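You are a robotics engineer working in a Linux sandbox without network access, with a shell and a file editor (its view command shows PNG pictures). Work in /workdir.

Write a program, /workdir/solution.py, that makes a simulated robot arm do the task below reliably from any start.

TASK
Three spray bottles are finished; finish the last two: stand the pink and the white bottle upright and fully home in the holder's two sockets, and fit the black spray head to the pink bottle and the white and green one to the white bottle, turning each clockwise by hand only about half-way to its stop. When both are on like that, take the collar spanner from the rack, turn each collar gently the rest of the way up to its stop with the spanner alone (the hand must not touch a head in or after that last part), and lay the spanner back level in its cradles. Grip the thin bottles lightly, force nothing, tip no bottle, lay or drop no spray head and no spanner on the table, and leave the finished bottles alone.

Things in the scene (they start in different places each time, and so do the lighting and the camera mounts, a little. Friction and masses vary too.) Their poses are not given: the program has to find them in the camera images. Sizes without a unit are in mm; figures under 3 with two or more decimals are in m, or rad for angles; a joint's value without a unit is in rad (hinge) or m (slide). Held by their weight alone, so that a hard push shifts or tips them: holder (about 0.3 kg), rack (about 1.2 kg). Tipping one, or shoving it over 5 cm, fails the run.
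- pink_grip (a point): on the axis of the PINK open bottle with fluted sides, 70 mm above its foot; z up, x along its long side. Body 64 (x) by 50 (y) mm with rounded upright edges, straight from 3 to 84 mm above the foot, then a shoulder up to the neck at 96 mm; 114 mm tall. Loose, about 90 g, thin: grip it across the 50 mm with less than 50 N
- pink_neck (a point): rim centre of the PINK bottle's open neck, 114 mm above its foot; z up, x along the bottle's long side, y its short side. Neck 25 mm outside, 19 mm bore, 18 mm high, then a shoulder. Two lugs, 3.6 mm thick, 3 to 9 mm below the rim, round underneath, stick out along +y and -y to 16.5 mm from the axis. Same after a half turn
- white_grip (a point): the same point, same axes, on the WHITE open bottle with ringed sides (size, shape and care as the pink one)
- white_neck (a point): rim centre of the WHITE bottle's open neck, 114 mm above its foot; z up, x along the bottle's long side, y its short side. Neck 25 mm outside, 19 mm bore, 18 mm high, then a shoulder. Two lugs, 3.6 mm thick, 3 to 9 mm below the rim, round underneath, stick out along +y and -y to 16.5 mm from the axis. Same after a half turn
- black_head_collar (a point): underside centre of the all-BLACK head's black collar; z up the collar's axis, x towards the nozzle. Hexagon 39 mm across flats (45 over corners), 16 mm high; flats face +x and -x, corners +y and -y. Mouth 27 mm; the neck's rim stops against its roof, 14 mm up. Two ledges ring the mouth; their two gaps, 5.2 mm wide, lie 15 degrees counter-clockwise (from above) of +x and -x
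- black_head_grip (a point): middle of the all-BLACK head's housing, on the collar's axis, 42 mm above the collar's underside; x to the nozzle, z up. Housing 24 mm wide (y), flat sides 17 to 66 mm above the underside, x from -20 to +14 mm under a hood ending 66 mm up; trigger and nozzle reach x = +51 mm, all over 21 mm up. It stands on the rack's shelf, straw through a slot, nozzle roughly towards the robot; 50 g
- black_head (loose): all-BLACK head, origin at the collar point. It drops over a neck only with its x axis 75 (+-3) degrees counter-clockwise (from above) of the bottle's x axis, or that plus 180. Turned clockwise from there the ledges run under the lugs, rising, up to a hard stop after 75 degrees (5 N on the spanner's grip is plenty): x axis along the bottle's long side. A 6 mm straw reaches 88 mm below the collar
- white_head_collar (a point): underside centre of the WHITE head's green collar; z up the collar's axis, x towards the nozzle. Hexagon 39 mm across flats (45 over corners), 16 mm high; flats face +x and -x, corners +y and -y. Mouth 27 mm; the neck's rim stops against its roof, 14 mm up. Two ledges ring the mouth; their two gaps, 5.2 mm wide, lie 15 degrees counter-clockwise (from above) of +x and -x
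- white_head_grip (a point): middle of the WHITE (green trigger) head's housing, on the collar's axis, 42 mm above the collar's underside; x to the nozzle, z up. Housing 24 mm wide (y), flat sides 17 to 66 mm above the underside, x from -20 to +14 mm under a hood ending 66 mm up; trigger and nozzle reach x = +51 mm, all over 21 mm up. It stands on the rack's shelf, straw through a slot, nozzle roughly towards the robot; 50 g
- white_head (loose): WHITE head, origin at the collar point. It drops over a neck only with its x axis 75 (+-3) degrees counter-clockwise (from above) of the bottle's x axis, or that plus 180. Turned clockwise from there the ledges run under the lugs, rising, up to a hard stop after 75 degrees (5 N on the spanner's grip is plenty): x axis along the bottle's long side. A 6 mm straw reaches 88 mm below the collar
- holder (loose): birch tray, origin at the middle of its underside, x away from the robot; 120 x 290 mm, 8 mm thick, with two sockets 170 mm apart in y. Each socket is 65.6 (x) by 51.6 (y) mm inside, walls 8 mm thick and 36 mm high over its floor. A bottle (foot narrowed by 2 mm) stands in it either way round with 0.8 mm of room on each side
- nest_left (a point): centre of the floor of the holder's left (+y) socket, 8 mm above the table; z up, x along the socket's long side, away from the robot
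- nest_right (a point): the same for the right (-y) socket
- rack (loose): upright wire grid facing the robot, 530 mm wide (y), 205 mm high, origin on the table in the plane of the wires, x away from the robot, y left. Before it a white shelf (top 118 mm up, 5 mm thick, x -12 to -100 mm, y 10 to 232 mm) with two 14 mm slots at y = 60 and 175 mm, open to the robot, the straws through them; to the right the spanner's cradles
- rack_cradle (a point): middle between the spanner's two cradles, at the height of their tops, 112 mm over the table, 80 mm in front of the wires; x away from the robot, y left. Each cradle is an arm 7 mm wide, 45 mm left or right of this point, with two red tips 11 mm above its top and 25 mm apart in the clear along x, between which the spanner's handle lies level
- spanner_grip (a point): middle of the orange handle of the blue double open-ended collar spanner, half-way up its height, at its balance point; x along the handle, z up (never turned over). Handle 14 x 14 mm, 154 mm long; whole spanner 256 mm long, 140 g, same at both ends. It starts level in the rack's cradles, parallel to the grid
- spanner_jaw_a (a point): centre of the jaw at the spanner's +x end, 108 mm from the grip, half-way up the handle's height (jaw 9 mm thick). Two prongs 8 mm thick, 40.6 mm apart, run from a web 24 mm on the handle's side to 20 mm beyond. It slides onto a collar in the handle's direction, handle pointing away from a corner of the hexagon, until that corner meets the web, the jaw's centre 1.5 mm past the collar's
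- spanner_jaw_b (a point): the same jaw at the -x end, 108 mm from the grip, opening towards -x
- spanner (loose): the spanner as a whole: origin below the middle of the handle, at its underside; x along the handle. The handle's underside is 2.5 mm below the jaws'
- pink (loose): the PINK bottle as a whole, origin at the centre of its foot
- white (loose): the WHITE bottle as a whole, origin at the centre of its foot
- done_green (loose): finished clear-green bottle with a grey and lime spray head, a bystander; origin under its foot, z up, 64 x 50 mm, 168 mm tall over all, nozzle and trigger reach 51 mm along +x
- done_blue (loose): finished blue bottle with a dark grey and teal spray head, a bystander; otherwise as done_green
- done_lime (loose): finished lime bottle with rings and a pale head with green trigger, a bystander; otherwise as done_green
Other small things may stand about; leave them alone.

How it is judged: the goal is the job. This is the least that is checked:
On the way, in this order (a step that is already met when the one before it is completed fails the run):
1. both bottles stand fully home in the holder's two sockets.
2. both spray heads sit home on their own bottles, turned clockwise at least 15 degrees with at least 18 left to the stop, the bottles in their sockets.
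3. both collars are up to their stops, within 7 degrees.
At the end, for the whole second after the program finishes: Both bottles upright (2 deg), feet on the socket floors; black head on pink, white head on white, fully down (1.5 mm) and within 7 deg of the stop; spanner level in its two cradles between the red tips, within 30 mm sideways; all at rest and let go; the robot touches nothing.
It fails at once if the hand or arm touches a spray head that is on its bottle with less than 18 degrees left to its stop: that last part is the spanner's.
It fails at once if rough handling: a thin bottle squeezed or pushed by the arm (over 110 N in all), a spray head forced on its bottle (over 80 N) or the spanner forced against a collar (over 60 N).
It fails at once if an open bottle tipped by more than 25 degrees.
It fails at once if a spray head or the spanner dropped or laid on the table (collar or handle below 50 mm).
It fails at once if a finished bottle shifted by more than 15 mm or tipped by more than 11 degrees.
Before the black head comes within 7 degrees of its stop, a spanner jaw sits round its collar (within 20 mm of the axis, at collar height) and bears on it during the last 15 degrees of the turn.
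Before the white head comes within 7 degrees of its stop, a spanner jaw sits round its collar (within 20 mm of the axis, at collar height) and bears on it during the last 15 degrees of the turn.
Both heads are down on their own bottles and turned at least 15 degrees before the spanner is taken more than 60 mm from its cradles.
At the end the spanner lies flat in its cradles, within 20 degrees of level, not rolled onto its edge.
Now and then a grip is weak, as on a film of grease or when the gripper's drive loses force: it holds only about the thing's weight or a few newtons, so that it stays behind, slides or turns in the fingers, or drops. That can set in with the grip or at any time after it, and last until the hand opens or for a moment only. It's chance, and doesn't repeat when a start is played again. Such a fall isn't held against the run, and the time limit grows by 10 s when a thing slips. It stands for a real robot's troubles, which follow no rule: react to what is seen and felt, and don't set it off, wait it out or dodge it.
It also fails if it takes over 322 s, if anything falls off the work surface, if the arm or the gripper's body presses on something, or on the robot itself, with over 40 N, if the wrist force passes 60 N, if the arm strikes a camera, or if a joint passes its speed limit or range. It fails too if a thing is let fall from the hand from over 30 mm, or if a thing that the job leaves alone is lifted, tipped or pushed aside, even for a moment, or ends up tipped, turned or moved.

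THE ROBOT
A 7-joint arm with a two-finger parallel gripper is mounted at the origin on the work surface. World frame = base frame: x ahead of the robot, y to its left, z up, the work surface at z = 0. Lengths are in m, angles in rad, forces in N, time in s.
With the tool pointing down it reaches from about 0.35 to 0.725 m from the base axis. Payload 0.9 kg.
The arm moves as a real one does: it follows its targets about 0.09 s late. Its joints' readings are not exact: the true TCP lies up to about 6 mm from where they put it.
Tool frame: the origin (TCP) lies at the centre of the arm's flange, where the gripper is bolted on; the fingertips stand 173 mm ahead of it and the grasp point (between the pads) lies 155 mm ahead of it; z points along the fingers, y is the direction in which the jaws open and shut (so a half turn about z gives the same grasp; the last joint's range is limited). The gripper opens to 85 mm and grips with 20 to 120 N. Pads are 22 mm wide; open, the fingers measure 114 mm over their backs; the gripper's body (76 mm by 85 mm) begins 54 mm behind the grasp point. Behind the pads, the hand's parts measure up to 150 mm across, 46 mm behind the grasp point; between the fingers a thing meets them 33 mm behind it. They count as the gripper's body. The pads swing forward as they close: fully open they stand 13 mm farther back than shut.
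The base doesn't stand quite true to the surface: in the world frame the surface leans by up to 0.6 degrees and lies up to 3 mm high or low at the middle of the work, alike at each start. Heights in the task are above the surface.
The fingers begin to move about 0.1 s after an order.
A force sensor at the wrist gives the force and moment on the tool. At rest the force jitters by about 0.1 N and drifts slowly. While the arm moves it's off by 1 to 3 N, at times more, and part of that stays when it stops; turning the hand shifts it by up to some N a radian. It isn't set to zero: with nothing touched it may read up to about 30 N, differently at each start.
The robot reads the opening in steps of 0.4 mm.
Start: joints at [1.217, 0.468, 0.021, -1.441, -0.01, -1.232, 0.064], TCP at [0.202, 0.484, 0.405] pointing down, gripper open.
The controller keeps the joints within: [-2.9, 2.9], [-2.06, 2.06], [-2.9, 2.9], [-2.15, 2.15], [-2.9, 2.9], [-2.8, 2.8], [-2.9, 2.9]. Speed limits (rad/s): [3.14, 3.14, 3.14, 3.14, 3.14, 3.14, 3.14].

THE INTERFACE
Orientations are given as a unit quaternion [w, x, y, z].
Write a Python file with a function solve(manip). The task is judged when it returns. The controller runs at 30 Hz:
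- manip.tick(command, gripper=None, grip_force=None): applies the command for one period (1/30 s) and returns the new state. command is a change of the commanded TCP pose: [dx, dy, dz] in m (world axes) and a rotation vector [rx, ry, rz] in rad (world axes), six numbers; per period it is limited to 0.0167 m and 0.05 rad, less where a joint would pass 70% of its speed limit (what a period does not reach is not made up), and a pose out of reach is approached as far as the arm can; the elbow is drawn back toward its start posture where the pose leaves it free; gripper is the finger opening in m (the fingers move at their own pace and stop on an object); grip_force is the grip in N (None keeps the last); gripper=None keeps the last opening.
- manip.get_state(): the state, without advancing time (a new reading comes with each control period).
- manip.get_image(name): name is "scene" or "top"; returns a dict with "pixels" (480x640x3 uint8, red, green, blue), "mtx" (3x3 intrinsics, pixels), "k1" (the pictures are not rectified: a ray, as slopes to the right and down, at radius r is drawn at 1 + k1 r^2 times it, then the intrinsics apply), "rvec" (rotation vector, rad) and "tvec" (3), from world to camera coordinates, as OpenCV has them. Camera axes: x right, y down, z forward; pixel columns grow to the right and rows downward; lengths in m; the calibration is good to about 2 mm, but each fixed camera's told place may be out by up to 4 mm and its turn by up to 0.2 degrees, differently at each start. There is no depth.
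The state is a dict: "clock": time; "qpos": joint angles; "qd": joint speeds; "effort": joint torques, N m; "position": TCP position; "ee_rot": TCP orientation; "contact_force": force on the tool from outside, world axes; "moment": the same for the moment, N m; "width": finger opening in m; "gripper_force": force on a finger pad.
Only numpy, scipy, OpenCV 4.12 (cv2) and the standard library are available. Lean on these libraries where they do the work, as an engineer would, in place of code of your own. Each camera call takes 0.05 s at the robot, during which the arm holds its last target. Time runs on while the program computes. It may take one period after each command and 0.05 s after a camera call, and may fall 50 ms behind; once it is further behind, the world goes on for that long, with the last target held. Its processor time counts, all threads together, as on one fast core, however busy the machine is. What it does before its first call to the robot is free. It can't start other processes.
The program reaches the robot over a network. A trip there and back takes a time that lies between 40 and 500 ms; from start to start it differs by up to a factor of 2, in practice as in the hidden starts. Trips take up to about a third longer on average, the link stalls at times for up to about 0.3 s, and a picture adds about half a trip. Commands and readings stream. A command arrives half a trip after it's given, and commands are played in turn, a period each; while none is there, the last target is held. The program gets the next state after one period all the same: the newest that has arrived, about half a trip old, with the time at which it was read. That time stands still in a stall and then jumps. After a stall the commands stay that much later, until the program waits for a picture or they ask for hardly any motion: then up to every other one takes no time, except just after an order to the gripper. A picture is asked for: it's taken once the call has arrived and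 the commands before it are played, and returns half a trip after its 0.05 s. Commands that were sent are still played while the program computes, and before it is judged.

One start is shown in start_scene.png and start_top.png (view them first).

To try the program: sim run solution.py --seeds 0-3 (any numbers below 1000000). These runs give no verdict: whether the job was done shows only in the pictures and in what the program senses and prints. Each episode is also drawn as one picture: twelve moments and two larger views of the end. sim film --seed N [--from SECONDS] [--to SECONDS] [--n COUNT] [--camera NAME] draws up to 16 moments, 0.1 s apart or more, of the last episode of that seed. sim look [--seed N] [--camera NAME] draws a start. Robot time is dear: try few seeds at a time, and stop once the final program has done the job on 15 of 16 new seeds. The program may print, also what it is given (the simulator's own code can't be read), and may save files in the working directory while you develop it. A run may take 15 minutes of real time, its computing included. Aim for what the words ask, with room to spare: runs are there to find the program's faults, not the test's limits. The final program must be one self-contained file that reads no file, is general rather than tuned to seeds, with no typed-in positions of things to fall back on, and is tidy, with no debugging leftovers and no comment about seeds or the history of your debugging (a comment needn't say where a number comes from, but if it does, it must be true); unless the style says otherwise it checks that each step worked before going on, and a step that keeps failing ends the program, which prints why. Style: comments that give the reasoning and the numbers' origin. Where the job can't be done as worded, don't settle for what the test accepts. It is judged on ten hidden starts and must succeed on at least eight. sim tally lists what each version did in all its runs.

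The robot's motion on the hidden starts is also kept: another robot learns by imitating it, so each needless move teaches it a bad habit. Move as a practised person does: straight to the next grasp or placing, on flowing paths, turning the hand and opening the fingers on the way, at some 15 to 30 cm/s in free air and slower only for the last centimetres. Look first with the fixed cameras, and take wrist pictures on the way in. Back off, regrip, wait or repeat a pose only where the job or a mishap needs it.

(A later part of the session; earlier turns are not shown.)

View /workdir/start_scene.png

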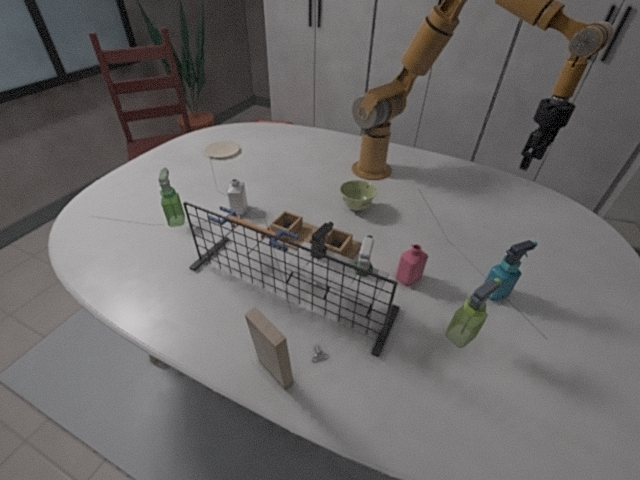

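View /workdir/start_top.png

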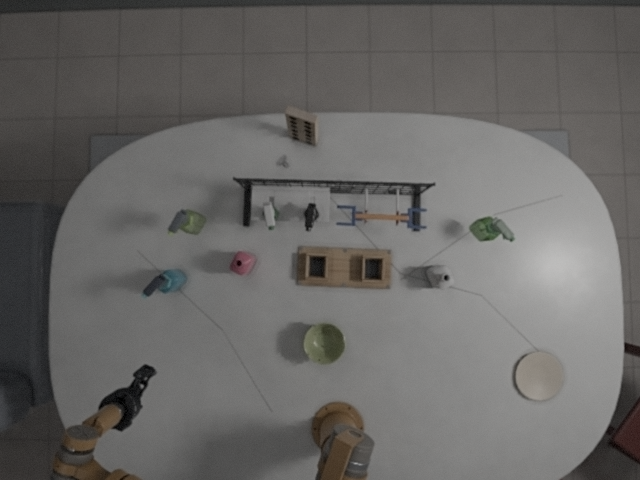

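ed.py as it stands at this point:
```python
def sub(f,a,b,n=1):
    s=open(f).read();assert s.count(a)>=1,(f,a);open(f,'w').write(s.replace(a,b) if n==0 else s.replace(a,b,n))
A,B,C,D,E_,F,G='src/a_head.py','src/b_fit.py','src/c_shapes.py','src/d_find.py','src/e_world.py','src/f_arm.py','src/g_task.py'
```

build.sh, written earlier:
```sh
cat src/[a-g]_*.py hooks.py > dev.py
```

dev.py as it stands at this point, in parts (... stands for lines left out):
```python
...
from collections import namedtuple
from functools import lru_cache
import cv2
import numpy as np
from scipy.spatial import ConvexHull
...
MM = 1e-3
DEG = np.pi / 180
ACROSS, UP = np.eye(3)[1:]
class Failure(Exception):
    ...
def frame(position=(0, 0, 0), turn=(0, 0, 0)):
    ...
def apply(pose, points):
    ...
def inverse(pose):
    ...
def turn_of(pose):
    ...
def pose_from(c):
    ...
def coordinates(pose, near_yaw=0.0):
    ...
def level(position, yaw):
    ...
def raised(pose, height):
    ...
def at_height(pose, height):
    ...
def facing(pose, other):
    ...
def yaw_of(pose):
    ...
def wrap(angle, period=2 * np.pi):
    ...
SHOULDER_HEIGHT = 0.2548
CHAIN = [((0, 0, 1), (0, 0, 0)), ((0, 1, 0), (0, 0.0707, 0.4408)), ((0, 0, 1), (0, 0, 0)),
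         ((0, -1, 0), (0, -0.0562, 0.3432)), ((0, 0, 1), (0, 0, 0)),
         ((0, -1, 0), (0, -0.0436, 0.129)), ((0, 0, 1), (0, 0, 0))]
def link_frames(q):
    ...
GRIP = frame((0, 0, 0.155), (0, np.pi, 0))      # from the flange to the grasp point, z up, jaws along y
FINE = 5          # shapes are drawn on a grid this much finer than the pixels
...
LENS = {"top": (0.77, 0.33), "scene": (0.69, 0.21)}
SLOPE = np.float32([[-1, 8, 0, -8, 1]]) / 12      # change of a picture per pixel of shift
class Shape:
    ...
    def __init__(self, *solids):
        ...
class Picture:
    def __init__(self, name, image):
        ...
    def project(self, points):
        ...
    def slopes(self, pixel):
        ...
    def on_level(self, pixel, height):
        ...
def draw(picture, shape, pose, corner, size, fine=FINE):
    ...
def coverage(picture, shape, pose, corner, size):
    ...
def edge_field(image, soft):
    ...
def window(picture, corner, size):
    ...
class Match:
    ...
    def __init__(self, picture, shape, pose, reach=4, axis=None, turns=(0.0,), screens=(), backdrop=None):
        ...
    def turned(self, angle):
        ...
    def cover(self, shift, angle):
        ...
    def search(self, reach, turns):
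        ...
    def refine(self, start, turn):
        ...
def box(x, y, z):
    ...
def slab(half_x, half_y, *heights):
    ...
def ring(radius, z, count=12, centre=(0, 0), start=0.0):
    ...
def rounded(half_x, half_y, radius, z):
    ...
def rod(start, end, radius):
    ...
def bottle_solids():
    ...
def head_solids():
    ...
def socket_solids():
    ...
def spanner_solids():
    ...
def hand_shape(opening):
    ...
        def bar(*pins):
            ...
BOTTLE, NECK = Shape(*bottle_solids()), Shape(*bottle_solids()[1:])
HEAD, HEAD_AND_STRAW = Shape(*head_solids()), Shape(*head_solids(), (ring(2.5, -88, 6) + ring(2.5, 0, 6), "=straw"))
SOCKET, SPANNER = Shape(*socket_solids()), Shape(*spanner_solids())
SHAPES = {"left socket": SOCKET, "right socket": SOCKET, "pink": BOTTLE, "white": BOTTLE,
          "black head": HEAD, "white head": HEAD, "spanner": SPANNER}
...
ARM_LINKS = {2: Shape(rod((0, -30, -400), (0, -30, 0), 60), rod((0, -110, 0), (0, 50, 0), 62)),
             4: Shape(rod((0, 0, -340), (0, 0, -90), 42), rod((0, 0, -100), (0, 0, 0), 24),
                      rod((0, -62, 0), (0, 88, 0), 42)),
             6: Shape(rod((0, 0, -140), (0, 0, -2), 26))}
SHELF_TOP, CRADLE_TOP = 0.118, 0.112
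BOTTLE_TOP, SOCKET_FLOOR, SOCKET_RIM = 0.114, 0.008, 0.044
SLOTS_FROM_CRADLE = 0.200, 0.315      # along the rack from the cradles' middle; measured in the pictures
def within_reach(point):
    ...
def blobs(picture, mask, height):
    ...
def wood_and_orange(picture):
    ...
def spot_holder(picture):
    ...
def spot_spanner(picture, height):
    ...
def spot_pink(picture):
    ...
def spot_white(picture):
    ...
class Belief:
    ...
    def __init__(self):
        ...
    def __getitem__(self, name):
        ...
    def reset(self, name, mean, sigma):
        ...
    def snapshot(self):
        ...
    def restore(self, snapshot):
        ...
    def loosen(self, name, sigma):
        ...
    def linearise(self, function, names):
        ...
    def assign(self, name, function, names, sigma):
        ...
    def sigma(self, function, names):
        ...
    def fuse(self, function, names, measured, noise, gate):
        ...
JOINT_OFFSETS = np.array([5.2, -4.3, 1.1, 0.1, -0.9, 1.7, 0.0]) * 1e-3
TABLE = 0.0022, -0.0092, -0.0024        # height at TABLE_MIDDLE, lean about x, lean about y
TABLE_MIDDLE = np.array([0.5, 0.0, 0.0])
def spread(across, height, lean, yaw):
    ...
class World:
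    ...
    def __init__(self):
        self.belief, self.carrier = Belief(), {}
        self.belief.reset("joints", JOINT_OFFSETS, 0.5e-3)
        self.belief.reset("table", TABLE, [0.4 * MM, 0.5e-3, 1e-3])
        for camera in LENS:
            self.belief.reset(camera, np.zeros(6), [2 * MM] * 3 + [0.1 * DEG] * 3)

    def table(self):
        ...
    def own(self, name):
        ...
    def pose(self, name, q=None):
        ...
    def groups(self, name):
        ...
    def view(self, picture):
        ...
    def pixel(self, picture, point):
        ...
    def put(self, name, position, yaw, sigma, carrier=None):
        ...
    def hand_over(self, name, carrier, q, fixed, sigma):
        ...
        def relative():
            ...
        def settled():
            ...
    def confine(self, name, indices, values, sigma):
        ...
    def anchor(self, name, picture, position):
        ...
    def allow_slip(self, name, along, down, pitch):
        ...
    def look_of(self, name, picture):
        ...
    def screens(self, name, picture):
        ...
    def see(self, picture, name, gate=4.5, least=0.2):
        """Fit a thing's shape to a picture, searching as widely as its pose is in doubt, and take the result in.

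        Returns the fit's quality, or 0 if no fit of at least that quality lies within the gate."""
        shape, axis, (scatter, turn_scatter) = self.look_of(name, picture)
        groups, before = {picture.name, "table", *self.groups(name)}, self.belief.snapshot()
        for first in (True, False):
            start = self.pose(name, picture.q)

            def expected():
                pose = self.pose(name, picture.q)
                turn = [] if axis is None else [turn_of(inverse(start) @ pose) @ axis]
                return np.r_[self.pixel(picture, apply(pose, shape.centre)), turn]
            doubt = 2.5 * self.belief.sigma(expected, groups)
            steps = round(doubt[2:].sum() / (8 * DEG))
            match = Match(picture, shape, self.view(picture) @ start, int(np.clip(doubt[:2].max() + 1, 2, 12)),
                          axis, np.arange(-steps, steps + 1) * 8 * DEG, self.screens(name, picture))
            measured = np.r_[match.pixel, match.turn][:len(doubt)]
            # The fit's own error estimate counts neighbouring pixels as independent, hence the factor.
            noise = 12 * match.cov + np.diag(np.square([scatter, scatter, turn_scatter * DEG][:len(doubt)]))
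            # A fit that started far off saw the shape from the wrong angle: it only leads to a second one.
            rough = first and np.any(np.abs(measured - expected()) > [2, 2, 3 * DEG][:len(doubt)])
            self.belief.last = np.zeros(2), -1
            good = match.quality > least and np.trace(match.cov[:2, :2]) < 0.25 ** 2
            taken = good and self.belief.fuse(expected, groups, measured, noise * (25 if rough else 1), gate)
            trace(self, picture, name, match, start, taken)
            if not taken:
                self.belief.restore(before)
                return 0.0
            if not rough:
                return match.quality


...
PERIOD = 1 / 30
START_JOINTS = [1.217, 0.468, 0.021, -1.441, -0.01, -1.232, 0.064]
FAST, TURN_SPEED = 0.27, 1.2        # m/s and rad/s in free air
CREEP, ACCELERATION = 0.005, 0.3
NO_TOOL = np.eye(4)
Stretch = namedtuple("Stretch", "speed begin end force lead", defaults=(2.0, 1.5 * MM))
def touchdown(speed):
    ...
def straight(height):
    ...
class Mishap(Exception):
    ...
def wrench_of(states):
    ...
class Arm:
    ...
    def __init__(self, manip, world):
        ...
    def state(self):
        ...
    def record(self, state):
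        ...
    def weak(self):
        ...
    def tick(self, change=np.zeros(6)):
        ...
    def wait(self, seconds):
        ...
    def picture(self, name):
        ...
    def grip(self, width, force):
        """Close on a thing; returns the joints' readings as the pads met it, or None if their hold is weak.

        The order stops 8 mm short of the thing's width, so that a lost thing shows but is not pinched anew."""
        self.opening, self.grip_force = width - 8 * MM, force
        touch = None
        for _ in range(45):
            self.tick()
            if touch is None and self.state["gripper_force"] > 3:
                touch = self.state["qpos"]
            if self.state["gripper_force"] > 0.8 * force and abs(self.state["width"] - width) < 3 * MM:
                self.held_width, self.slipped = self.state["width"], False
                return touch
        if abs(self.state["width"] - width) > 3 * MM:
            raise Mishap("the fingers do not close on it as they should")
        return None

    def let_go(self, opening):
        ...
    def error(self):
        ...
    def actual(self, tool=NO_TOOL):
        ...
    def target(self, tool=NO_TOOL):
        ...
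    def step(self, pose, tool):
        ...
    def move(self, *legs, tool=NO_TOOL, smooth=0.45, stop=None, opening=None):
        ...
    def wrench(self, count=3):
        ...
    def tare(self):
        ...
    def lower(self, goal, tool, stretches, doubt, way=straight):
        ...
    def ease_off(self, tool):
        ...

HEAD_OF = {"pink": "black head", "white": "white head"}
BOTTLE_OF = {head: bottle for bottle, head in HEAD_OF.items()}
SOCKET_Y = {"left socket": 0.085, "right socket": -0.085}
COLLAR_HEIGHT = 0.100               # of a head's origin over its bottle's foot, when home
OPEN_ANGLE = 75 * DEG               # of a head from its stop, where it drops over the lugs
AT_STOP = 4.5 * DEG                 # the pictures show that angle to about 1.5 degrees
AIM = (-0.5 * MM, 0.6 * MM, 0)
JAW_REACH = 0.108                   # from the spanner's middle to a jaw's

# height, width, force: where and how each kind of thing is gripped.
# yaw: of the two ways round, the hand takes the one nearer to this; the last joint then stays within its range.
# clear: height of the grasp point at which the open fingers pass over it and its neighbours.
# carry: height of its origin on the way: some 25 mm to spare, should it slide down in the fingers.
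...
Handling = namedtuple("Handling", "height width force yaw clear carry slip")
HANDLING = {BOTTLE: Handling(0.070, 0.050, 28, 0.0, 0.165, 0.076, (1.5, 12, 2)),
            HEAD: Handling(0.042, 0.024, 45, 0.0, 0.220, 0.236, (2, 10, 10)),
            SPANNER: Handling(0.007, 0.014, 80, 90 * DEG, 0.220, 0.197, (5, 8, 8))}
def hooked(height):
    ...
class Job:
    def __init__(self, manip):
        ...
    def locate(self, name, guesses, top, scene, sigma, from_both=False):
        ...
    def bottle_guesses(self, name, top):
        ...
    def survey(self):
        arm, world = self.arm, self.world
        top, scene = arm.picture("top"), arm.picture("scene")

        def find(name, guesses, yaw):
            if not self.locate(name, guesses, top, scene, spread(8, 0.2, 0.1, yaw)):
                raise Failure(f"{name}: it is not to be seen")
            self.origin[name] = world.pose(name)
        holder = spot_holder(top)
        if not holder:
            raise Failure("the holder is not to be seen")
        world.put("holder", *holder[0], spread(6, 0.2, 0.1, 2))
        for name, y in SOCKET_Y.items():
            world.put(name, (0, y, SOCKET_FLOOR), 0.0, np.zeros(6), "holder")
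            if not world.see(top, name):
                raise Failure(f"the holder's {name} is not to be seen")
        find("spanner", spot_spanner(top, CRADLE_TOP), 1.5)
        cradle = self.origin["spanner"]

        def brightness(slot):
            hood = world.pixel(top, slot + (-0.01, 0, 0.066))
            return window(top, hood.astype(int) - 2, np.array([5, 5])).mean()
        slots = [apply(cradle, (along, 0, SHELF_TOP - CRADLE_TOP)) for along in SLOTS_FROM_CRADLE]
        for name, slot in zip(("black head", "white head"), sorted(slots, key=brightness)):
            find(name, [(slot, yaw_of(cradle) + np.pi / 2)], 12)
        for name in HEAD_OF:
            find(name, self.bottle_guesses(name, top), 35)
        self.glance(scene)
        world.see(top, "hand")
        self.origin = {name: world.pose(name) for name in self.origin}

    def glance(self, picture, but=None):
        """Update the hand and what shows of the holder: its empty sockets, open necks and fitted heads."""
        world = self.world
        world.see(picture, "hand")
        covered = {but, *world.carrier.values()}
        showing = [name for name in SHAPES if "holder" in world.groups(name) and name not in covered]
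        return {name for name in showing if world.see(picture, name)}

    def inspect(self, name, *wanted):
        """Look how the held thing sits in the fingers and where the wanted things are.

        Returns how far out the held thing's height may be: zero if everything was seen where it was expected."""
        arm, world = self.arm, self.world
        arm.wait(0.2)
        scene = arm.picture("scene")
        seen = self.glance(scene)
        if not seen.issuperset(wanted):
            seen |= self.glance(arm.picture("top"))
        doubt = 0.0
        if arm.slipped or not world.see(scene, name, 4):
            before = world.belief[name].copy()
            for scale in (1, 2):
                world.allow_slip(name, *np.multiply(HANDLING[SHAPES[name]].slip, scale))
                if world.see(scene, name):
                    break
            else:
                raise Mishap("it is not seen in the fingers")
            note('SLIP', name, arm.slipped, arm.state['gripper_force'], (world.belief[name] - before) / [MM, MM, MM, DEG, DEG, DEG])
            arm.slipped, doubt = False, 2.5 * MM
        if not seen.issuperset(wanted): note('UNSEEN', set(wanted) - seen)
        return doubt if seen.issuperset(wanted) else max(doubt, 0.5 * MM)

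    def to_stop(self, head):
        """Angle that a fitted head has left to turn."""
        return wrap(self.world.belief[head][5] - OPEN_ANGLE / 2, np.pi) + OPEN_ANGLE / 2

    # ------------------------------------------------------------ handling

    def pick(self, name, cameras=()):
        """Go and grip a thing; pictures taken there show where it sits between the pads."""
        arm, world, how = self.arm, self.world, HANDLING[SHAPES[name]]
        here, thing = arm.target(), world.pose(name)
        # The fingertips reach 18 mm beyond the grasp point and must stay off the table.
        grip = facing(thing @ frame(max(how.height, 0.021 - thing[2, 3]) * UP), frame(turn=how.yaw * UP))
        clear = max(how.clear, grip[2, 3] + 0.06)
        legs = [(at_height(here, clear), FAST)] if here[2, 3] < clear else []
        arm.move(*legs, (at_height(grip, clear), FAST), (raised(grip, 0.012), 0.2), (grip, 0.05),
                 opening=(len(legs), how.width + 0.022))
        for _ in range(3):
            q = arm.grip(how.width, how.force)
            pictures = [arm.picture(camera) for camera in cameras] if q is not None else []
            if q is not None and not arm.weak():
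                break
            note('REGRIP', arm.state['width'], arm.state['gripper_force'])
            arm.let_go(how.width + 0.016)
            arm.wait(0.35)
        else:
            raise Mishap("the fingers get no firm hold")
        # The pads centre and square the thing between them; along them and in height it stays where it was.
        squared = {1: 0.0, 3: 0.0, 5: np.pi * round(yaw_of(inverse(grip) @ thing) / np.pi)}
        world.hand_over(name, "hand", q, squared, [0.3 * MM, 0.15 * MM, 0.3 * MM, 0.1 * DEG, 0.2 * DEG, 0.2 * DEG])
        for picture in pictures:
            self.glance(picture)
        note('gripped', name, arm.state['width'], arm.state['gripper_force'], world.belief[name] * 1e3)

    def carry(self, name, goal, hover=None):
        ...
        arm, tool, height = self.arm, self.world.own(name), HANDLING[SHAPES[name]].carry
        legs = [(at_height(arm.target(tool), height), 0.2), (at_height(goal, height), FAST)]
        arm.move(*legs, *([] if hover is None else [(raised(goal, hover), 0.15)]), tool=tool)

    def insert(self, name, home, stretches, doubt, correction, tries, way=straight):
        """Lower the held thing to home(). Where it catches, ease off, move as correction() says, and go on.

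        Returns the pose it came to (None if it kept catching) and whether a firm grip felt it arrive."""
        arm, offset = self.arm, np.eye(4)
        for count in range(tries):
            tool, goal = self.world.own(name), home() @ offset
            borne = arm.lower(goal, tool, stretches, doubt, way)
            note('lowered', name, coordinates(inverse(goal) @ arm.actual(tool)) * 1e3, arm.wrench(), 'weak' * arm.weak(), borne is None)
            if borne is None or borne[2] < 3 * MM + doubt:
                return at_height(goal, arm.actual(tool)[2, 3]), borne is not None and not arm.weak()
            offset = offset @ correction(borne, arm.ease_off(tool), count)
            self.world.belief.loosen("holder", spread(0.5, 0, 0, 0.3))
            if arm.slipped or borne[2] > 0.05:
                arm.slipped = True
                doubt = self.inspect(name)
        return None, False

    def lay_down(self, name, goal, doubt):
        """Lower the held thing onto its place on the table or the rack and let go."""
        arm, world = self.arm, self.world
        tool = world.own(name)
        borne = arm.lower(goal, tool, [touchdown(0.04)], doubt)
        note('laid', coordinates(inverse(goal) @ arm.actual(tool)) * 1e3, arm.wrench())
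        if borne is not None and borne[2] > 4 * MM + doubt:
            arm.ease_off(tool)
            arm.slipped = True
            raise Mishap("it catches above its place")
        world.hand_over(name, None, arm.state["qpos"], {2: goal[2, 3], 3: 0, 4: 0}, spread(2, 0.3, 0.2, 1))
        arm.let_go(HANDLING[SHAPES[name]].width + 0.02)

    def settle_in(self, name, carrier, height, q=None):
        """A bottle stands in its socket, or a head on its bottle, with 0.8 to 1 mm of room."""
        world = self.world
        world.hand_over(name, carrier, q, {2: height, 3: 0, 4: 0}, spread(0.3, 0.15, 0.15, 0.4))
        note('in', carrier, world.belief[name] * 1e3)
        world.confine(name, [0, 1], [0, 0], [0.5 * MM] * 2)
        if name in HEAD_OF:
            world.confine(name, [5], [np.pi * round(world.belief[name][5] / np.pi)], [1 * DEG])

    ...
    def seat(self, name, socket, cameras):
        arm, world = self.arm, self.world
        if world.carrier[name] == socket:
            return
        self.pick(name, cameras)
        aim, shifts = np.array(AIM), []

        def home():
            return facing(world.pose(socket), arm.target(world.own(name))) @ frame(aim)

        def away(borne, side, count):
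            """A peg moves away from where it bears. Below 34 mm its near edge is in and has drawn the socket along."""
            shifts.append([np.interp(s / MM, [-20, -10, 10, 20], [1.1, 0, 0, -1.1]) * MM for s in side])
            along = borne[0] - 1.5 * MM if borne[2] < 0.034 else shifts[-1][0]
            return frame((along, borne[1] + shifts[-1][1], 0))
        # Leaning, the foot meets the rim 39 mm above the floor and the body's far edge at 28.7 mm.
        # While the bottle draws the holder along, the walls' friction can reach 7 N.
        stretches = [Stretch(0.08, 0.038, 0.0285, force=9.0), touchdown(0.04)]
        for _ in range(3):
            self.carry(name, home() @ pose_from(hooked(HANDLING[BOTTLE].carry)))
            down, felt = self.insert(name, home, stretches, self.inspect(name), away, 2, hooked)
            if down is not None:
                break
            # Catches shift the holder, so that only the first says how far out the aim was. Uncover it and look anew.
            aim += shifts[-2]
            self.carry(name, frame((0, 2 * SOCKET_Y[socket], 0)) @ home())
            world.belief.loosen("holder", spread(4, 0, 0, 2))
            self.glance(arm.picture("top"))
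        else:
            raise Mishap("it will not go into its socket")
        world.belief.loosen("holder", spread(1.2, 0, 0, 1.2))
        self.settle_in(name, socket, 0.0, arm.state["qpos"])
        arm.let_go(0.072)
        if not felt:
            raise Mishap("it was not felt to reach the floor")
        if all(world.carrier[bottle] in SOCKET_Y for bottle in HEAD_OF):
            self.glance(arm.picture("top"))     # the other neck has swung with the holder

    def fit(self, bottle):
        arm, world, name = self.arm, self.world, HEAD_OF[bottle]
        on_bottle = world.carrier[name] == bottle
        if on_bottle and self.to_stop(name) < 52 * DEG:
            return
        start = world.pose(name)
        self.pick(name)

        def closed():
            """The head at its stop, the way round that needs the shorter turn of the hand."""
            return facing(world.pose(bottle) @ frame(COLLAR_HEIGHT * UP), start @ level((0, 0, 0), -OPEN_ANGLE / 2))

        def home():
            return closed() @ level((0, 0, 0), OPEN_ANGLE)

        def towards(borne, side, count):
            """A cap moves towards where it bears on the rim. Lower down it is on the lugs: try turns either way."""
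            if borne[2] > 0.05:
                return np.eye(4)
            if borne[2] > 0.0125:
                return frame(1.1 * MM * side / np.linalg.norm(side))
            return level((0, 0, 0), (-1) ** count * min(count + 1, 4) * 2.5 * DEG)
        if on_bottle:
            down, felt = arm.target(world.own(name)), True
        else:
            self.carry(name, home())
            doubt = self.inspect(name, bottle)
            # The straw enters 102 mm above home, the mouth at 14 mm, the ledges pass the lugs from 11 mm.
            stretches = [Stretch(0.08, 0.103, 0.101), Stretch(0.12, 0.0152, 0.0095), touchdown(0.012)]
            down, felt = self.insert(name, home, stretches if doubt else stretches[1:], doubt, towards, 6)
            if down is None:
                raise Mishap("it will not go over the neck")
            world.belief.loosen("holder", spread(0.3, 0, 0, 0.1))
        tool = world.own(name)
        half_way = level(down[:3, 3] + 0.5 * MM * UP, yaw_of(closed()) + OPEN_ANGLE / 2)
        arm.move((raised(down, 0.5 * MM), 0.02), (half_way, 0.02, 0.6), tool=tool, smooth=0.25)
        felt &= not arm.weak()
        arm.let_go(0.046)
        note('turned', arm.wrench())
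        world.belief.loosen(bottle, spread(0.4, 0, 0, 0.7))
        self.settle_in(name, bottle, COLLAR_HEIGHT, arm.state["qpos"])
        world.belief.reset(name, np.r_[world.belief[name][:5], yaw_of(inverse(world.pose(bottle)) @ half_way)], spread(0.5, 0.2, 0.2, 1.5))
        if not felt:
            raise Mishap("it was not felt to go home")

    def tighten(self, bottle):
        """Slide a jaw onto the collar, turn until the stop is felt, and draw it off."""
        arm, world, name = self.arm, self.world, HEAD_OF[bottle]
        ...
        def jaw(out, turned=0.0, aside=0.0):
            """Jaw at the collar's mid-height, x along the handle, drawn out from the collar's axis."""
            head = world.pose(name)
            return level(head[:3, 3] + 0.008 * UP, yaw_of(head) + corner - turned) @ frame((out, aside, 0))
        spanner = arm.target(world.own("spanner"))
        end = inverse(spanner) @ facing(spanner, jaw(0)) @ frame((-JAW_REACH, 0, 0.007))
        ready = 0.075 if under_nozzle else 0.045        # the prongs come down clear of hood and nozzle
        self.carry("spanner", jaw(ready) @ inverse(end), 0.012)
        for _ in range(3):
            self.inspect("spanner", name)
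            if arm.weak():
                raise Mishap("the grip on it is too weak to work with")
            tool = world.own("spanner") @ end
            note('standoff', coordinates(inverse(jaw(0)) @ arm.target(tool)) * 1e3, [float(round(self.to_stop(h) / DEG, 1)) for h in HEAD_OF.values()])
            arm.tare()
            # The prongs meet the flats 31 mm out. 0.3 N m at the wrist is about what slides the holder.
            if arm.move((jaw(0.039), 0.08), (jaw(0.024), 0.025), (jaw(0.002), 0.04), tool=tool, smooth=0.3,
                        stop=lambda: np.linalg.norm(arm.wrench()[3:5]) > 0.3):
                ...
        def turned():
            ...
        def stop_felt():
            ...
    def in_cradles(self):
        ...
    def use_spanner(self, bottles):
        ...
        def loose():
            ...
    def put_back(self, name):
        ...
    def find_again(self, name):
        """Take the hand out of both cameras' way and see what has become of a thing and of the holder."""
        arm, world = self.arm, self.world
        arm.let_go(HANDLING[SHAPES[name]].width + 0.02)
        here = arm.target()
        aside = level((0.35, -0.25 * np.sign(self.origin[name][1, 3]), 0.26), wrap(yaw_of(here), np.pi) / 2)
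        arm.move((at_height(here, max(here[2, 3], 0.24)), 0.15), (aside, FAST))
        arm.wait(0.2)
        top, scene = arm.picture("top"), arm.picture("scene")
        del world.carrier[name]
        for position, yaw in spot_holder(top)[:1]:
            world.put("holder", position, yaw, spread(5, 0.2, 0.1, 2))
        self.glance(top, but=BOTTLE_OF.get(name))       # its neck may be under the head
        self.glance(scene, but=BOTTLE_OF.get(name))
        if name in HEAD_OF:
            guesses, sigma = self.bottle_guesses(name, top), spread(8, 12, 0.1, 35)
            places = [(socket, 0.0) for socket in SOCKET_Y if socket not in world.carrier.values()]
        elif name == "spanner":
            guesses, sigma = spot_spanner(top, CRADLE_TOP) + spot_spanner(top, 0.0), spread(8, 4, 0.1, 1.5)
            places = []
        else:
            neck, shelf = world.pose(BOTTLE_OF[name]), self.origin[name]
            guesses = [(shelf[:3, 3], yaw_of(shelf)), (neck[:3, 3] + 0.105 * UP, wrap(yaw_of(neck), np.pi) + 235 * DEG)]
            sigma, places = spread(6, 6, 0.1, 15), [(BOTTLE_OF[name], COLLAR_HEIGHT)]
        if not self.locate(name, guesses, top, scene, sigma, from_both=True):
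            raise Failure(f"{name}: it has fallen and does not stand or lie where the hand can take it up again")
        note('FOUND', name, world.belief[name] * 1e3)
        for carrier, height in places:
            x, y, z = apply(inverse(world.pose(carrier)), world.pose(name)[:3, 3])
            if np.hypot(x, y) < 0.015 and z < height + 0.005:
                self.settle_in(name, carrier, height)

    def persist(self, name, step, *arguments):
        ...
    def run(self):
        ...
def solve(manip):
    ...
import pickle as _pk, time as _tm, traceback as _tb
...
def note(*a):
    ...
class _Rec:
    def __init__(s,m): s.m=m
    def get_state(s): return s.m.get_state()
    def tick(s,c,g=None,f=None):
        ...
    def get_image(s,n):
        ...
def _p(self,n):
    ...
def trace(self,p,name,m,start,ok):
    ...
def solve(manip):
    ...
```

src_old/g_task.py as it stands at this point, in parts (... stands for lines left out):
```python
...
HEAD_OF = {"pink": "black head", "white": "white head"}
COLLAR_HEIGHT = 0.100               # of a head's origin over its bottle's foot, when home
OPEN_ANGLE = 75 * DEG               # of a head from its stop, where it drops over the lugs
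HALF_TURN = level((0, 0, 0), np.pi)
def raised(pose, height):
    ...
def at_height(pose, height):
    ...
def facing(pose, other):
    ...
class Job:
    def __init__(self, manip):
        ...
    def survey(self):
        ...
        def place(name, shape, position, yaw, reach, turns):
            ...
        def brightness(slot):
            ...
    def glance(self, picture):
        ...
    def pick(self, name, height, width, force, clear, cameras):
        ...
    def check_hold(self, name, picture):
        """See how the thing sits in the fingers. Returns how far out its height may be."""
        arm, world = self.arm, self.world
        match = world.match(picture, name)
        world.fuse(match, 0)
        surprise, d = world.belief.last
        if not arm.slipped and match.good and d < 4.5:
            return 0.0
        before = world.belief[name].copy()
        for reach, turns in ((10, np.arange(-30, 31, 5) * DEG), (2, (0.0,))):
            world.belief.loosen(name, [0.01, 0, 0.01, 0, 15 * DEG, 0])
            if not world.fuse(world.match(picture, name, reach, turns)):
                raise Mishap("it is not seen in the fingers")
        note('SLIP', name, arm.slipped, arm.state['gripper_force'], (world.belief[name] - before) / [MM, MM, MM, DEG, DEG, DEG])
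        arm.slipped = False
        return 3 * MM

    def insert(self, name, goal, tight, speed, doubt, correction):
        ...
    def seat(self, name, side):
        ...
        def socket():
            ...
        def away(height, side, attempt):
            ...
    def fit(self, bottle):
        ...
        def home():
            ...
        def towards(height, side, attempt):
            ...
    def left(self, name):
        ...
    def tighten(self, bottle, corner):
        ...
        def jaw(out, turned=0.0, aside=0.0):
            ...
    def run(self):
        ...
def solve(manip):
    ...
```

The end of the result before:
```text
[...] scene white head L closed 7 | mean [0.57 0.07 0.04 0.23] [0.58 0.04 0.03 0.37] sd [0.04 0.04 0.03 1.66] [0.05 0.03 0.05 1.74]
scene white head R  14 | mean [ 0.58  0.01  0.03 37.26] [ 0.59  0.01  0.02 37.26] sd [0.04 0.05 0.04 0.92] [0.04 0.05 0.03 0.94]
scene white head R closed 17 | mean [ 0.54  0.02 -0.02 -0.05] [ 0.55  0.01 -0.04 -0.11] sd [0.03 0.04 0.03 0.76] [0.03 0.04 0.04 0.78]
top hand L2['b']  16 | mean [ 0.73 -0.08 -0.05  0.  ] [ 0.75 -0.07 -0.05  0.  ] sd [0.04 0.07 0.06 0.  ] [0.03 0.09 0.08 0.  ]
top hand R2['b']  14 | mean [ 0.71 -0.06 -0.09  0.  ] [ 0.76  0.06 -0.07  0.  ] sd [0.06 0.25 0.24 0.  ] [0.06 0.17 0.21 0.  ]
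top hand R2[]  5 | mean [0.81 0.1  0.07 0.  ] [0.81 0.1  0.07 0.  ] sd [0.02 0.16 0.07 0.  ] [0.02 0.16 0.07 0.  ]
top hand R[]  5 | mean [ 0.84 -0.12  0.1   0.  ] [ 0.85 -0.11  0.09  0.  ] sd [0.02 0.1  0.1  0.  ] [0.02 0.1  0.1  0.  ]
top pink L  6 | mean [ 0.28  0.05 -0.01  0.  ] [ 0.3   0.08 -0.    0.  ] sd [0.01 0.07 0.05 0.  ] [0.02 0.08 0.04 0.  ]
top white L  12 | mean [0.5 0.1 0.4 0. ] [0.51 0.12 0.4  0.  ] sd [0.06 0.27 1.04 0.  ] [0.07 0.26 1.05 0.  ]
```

```bash
cd /workdir && export OMP_NUM_THREADS=1 && python3 - <<'E'
from ed import *
sub(E_,'''        self.belief, self.carrier = Belief(), {}
''','''        self.belief, self.carrier = Belief(), {}
        self.backdrop = None        # the first scene picture: it shows what is behind a held thing
''')
sub(E_,'''self.screens(name, picture))
''','''self.screens(name, picture),
                          self.backdrop if self.carrier.get(name) == "hand" else None)
''')
sub(G,'''        top, scene = arm.picture("top"), arm.picture("scene")

        def find''','''        top, scene = arm.picture("top"), arm.picture("scene")
        world.backdrop = scene

        def find''')
sub(G,'''        return {name for name in showing if world.see(picture, name)}''','''        # A socket that is mostly hidden by the rack can fit in the wrong place, though only poorly.
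        return {name for name in showing if world.see(picture, name, least=0.4 if name in SOCKET_Y else 0.2)}''')
s=open(G).read();i=s.index("        arm, world = self.arm, self.world\n        arm.wait(0.2)\n        scene");j=s.index('    def to_stop')
open(G,'w').write(s[:i]+'''        arm, world = self.arm, self.world
        arm.wait(0.2)
        firm, scene = not arm.weak(), arm.picture("scene")
        if firm and arm.weak():     # the grip gave way just now
            arm.wait(0.4)
            scene = arm.picture("scene")
        seen = self.glance(scene)
        if name == "spanner" or not seen.issuperset(wanted):        # a head's turn shows best from above
            seen |= self.glance(arm.picture("top"))
        if not seen.issuperset(wanted): note('UNSEEN', set(wanted) - seen)
        if not arm.slipped and world.see(scene, name, 4):
            return 0.0 if seen.issuperset(wanted) else 0.5 * MM
        shape, before = SHAPES[name], world.belief.snapshot()
        points = apply(world.own(name), shape.points)
        for scale in (1, 2):
            world.allow_slip(name, *np.multiply(HANDLING[shape].slip, scale))
            if world.see(scene, name):
                break
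        else:
            world.belief.restore(before)
            raise Mishap("it is not seen in the fingers")
        slip = np.linalg.norm(apply(world.own(name), shape.points) - points, axis=1).max()
        note('SLIP', name, arm.slipped, arm.state['gripper_force'], slip * 1e3, world.belief[name] / [MM, MM, MM, DEG, DEG, DEG])
        if slip < 2.5 * MM:         # no more than the fit's own error
            world.belief.restore(before)
        arm.slipped = False
        return 2.5 * MM

'''+s[j:])
sub(G,'''        for picture in pictures:
            self.glance(picture)
''','''        arm.slipped = False
        for picture in pictures:
            self.glance(picture)
''')
sub(F,'self.held_width, self.slipped = self.state["width"], False','self.held_width = self.state["width"]')
sub(G,'borne is not None and not arm.weak()','borne is not None')
sub(G,'whether a firm grip felt it arrive','whether it was felt to arrive')
sub(G,'''        felt &= not arm.weak()
''','')
sub(G,'''            raise Mishap("it was not felt to go home")
''','''            raise Mishap("it was not felt to go home")
        # Had the head not run freely, the holder would have turned with it and the other bottle would be elsewhere.
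        if len(self.glance(arm.picture("scene"))) < 2:
            raise Mishap("it is not seen where it should be")
''')
sub(G,'AIM = (-0.5 * MM, 0.6 * MM, 0)','AIM = (0.2 * MM, 0.6 * MM, 0)')
sub(G,'spread(1.2, 0, 0, 1.2)','spread(1.2, 0, 0, 2.5)')
sub(G,'[1 * DEG])','[1.5 * DEG])')
sub(G,'''stop=lambda: np.linalg.norm(arm.wrench()[3:5]) > 0.3):''','''stop=lambda: np.linalg.norm(arm.wrench()[3:5]) > 0.3 or arm.slipped):''')
E
sh build.sh; sim run dev.py --seeds 12,16,17,18
```

```text
seed 12: ran (96.84 s, 2.73 s of it while the program computed)
  peaks (forces smoothed over 0.04 s; joint_speed as a share of its limit): {'wrist_N': 25.13, 'joint_speed': 0.52}
  printed:
    6.5 gripped white 0.05036 29.06 [  0.07   0.   -69.     0.    -1.97   0.  ]
    11.1 lowered white [   2.47    0.     34.36   -0.08 -105.78   -0.5 ] [ 0.16  0.2   9.75  0.26 -0.06  0.03]  False
    11.7 caught [-18.68  24.05   1.95] 10.56
    14.6 lowered white [  -0.29   -0.23   32.25    0.08 -105.27   -0.73] [-2.53  0.44  9.77  0.22  0.08  0.02]  False
    15.2 caught [23.16 12.29 -2.47] 16.07
    24.4 lowered white [ 1.57  0.5   0.53  0.73 -1.53 -1.67] [ 0.54  0.1   2.68 -0.04 -0.14  0.  ]  False
    24.4 in left socket [ 2.72 -0.    0.    0.    0.   -1.67]
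    28.9 gripped pink 0.04961 30.81 [  0.15   0.   -70.06   0.    -0.19   0.  ]
    37.2 lowered pink [ 1.57  0.18  0.65 -0.04 -1.13 -0.25] [-0.53  0.46  3.63  0.06  0.11  0.03]  False
    37.2 in right socket [ 1.77  0.78  0.    0.    0.   -0.25]
    41.2 gripped white head 0.0235 44.49 [   -0.31     0.     -42.27     0.      -0.45 -3141.59]
    49.0 lowered white head [ 0.15  0.34  0.8   0.37 -1.08 -0.63] [-1.2  -0.35  3.89 -0.12  0.25 -0.01]  False
    50.8 turned [ 0.44  0.1   7.62 -0.07  0.03  0.14]
    50.8 in white [    0.02    -0.48   100.       0.       0.   -2398.59]
    54.1 gripped black head 0.0235 44.47 [    0.1      0.     -40.38     0.       2.45 -3141.59]
    61.6 lowered black head [-0.14  0.51  1.16  0.57 -0.63 -0.41] [-0.61  0.44  5.23  0.13  0.17 -0.  ]  False
    63.2 turned [0.44 0.15 8.   0.02 0.06 0.14]
    63.2 in pink [   -0.43    -0.47   100.       0.       0.   -2378.5 ]
    66.9 gripped spanner 0.01268 79.1 [ 0.18  0.   -7.11  0.   -1.09  0.  ]
    71.0 standoff [75.57  1.3  12.   -0.11 -0.08 15.09] [37.8, 36.7]
    75.3 stop True 6.574 [ 0.54  0.23 -0.7   0.01  0.05  0.1 ] 
    81.4 standoff [47.59  4.41 12.15 -0.01 -0.39 29.42] [0.5, 36.6]
    86.1 stop True 11.63 [ 0.38 -0.38 -0.06 -0.01 -0.06  0.1 ] 
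    93.5 laid [ 0.02  0.22  0.45  0.39  0.32 -0.51] [-0.05  0.27  2.18 -0.04  0.08 -0.01]
    95.3 end 0.4008 [0.6, -2.7] [ 5.18 -4.07  1.14 -0.01 -1.09  1.67  0.02] [ 2.25 -9.3  -3.39]
    done
    log 40 ccad
seed 16: ran (80.8 s, 2.52 s of it while the program computed)
  peaks (forces smoothed over 0.04 s; joint_speed as a share of its limit): {'wrist_N': 20.06, 'joint_speed': 0.52}
  printed:
    5.5 gripped pink 0.04961 29.69 [  0.34   0.   -67.94   0.    -2.46   0.  ]
    12.8 lowered pink [ 0.26  0.81  0.04  1.05 -0.25 -0.7 ] [-0.19  0.03  3.55 -0.04  0.04 -0.02]  False
    12.8 in left socket [ 0.46  1.41  0.    0.    0.   -0.7 ]
    16.9 gripped white 0.05073 29.33 [  0.15   0.   -69.79   0.    -0.11   0.  ]
    21.3 lowered white [   2.18   -0.1    34.23   -0.6  -108.35    0.09] [ 0.68  1.01  9.22  0.01 -0.17  0.  ]  False
    22.0 caught [-20.57 -25.61   2.21] 10.6
    26.2 lowered white [ 0.5  -0.22  0.05 -0.06 -0.53 -0.31] [ 0.25  1.12  3.45  0.23 -0.03  0.04]  False
    26.2 in right socket [ 1.8   1.38  0.    0.    0.   -0.31]
    29.7 gripped white head 0.0235 45.45 [   -0.04     0.     -42.03     0.       0.18 -3141.59]
    36.2 lowered white head [-0.25  0.97  0.51  1.81 -0.3  -0.39] [ 0.28  0.6   2.47  0.1  -0.05  0.01]  False
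    37.7 turned [-0.24  0.95  8.31  0.11 -0.05  0.03]
    37.7 in white [   -0.59    -0.33   100.       0.       0.   -2388.92]
    41.2 gripped black head 0.0235 44.31 [    0.03     0.     -40.92     0.       1.72 -3141.59]
    48.6 lowered black head [-0.29  0.52  0.54  0.85 -0.27 -0.42] [-0.25  0.21  2.78  0.06  0.05 -0.  ]  False
    50.3 turned [ 0.09  0.53  8.07  0.09 -0.09  0.03]
    50.3 in pink [   -0.2     -0.55   100.       0.       0.   -2406.27]
    54.1 gripped spanner 0.01231 79.14 [ 0.27  0.   -7.21  0.   -1.21  0.  ]
    57.5 standoff [74.44  0.97 12.24  0.01  0.36  9.15] [35.2, 37.3]
    61.5 stop True 5.57 [-0.74  0.35 -0.16  0.01  0.08  0.11] 
    67.0 standoff [51.52  6.99 11.84  0.04 -0.67 16.24] [36.9, 0.8]
    71.2 stop True 9.049 [ 0.84  0.36  0.47 -0.02 -0.04  0.11] 
    77.7 laid [ 0.09  0.24  0.3   0.32  0.31 -0.5 ] [-0.32  0.04  2.36 -0.01  0.06 -0.01]
    79.3 end 0.4056 [1.0, 0.9] [ 5.04 -4.06  0.97  0.01 -1.06  1.67 -0.01] [ 2.43 -9.31 -2.92]
    done
    log 38 7e0b
seed 17: ran (77.31 s, 2.38 s of it while the program computed)
  peaks (forces smoothed over 0.04 s; joint_speed as a share of its limit): {'wrist_N': 17.28, 'joint_speed': 0.51}
  printed:
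    5.2 gripped white 0.04961 30.13 [  0.12   0.   -68.28   0.    -1.58   0.  ]
    12.2 lowered white [-0.05  0.13 -0.27  1.08 -0.09 -0.73] [ 0.13  0.09  3.14 -0.07  0.05 -0.02]  False
    12.2 in left socket [ 0.15  0.73  0.    0.    0.   -0.73]
    16.3 gripped pink 0.04998 30.65 [ -0.32   0.   -69.82   0.     0.01   0.  ]
    22.8 lowered pink [ 1.17  0.69  0.31 -0.44 -1.46  0.9 ] [ 0.88 -0.56  2.81 -0.06 -0.14 -0.01]  False
    22.8 in right socket [1.37 1.29 0.   0.   0.   0.9 ]
    26.3 gripped white head 0.0235 44.67 [    0.03     0.     -42.11     0.      -0.22 -3141.59]
    33.4 lowered white head [-0.13  0.31  0.36  1.01 -0.25 -0.43] [0.18 0.15 2.32 0.04 0.02 0.  ]  False
    35.0 turned [ 1.19  0.02  7.73  0.12 -0.17  0.15]
    35.0 in white [   -0.07    -0.57   100.       0.       0.   -2468.11]
    37.9 gripped black head 0.0235 45.58 [    0.12     0.     -40.56     0.       2.11 -3141.59]
    44.8 lowered black head [-0.   -0.    0.77  0.07 -0.79 -0.34] [-0.39  0.5   4.01  0.1   0.08  0.  ]  False
    46.4 turned [0.88 0.09 7.29 0.09 0.   0.15]
    46.4 in pink [   -0.21    -0.59   100.       0.       0.   -2470.87]
    49.8 gripped spanner 0.01268 80.48 [ 0.14  0.   -7.09  0.   -0.93  0.  ]
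    53.3 standoff [75.11 -0.36 11.98 -0.14 -0.62 -6.5 ] [37.7, 37.1]
    58.1 stop True 9.704 [ 0.12  0.06 -0.08  0.    0.02  0.11] 
    63.7 standoff [49.61  9.03 12.15 -0.11  1.36 55.94] [-0.6, 36.8]
    67.9 stop True 8.78 [ 0.88  0.07  1.14 -0.06 -0.1   0.1 ] 
    74.2 laid [ 0.01  0.27  0.04  0.48  0.48 -0.52] [-0.68  0.51  2.64  0.04  0.09 -0.  ]
    75.8 end 0.4684 [-0.4, -1.3] [ 5.29 -4.17  1.17  0.32 -0.84  1.88  0.01] [ 2.27 -9.1  -2.57]
    done
    log 37 1fc8
seed 18: ran (87.65 s, 2.74 s of it while the program computed)
  peaks (forces smoothed over 0.04 s; joint_speed as a share of its limit): {'wrist_N': 18.24, 'joint_speed': 0.52}
  printed:
    6.5 gripped white 0.04998 29.46 [  0.89   0.   -67.84   0.    -3.4    0.  ]
    14.8 lowered white [ 0.43  0.9   0.19  1.38 -0.05 -1.34] [ 0.6  -0.26  2.86 -0.15 -0.14  0.03]  False
    14.8 in left socket [ 0.63  1.5   0.    0.    0.   -1.34]
    19.5 gripped pink 0.04961 31.99 [  0.1    0.   -69.07   0.    -1.32   0.  ]
    27.8 lowered pink [ 1.18  0.    0.33 -0.22 -0.56  1.11] [-1.25  0.19  3.97  0.12  0.27  0.02]  False
    27.8 in right socket [1.38 0.6  0.   0.   0.   1.11]
    31.6 gripped black head 0.0235 45.44 [   -0.21     0.     -42.1      0.      -0.01 -3141.59]
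    39.0 lowered black head [-0.15  0.67  0.82  1.01 -0.49 -0.52] [-0.29  0.27  3.46  0.09  0.07  0.  ]  False
    40.6 turned [ 1.94  1.24  7.26  0.12 -0.23  0.09]
    40.6 in pink [   -0.13    -0.24   100.       0.       0.   -2426.9 ]
    44.4 gripped white head 0.0235 45.01 [    0.13     0.     -40.17     0.       2.41 -3141.59]
    52.3 lowered white head [-0.42  0.73  1.03  1.51  0.09 -0.37] [-0.53  0.14  3.93  0.06  0.11  0.  ]  False
    54.0 turned [ 0.54  0.8   8.97  0.11 -0.06  0.09]
    54.0 in white [   -0.4     -0.62   100.       0.       0.   -2417.02]
    57.9 gripped spanner 0.01231 78.88 [ 0.12  0.   -7.12  0.   -1.    0.  ]
    61.9 standoff [75.1  -0.1  11.89 -0.01 -0.57 -3.35] [37.4, 36.4]
    66.3 stop True 7.631 [ 0.57  0.33 -0.07  0.04 -0.    0.1 ] 
    72.5 standoff [47.97  6.73 12.36 -0.04  1.02 36.91] [0.3, 36.4]
    76.8 stop True 8.83 [ 0.67 -0.02  1.72 -0.09 -0.03  0.11] 
    84.0 laid [ 0.11  0.06  0.06 -0.13  0.44 -0.58] [-0.63  0.31  2.56  0.03  0.12  0.01]
    86.1 end 0.3728 [0.4, 0.8] [ 5.17 -4.02  0.98 -0.09 -0.93  1.68  0.  ] [ 2.22 -9.39 -3.02]
    done
    log 39 3aaa
seed 12 drawn, picture: /workdir/pics/film_95_12.png
seed 16 drawn, picture: /workdir/pics/film_95_16.png
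seed 17 drawn, picture: /workdir/pics/film_95_17.png
seed 18 drawn, picture: /workdir/pics/film_95_18.png
4 run
```

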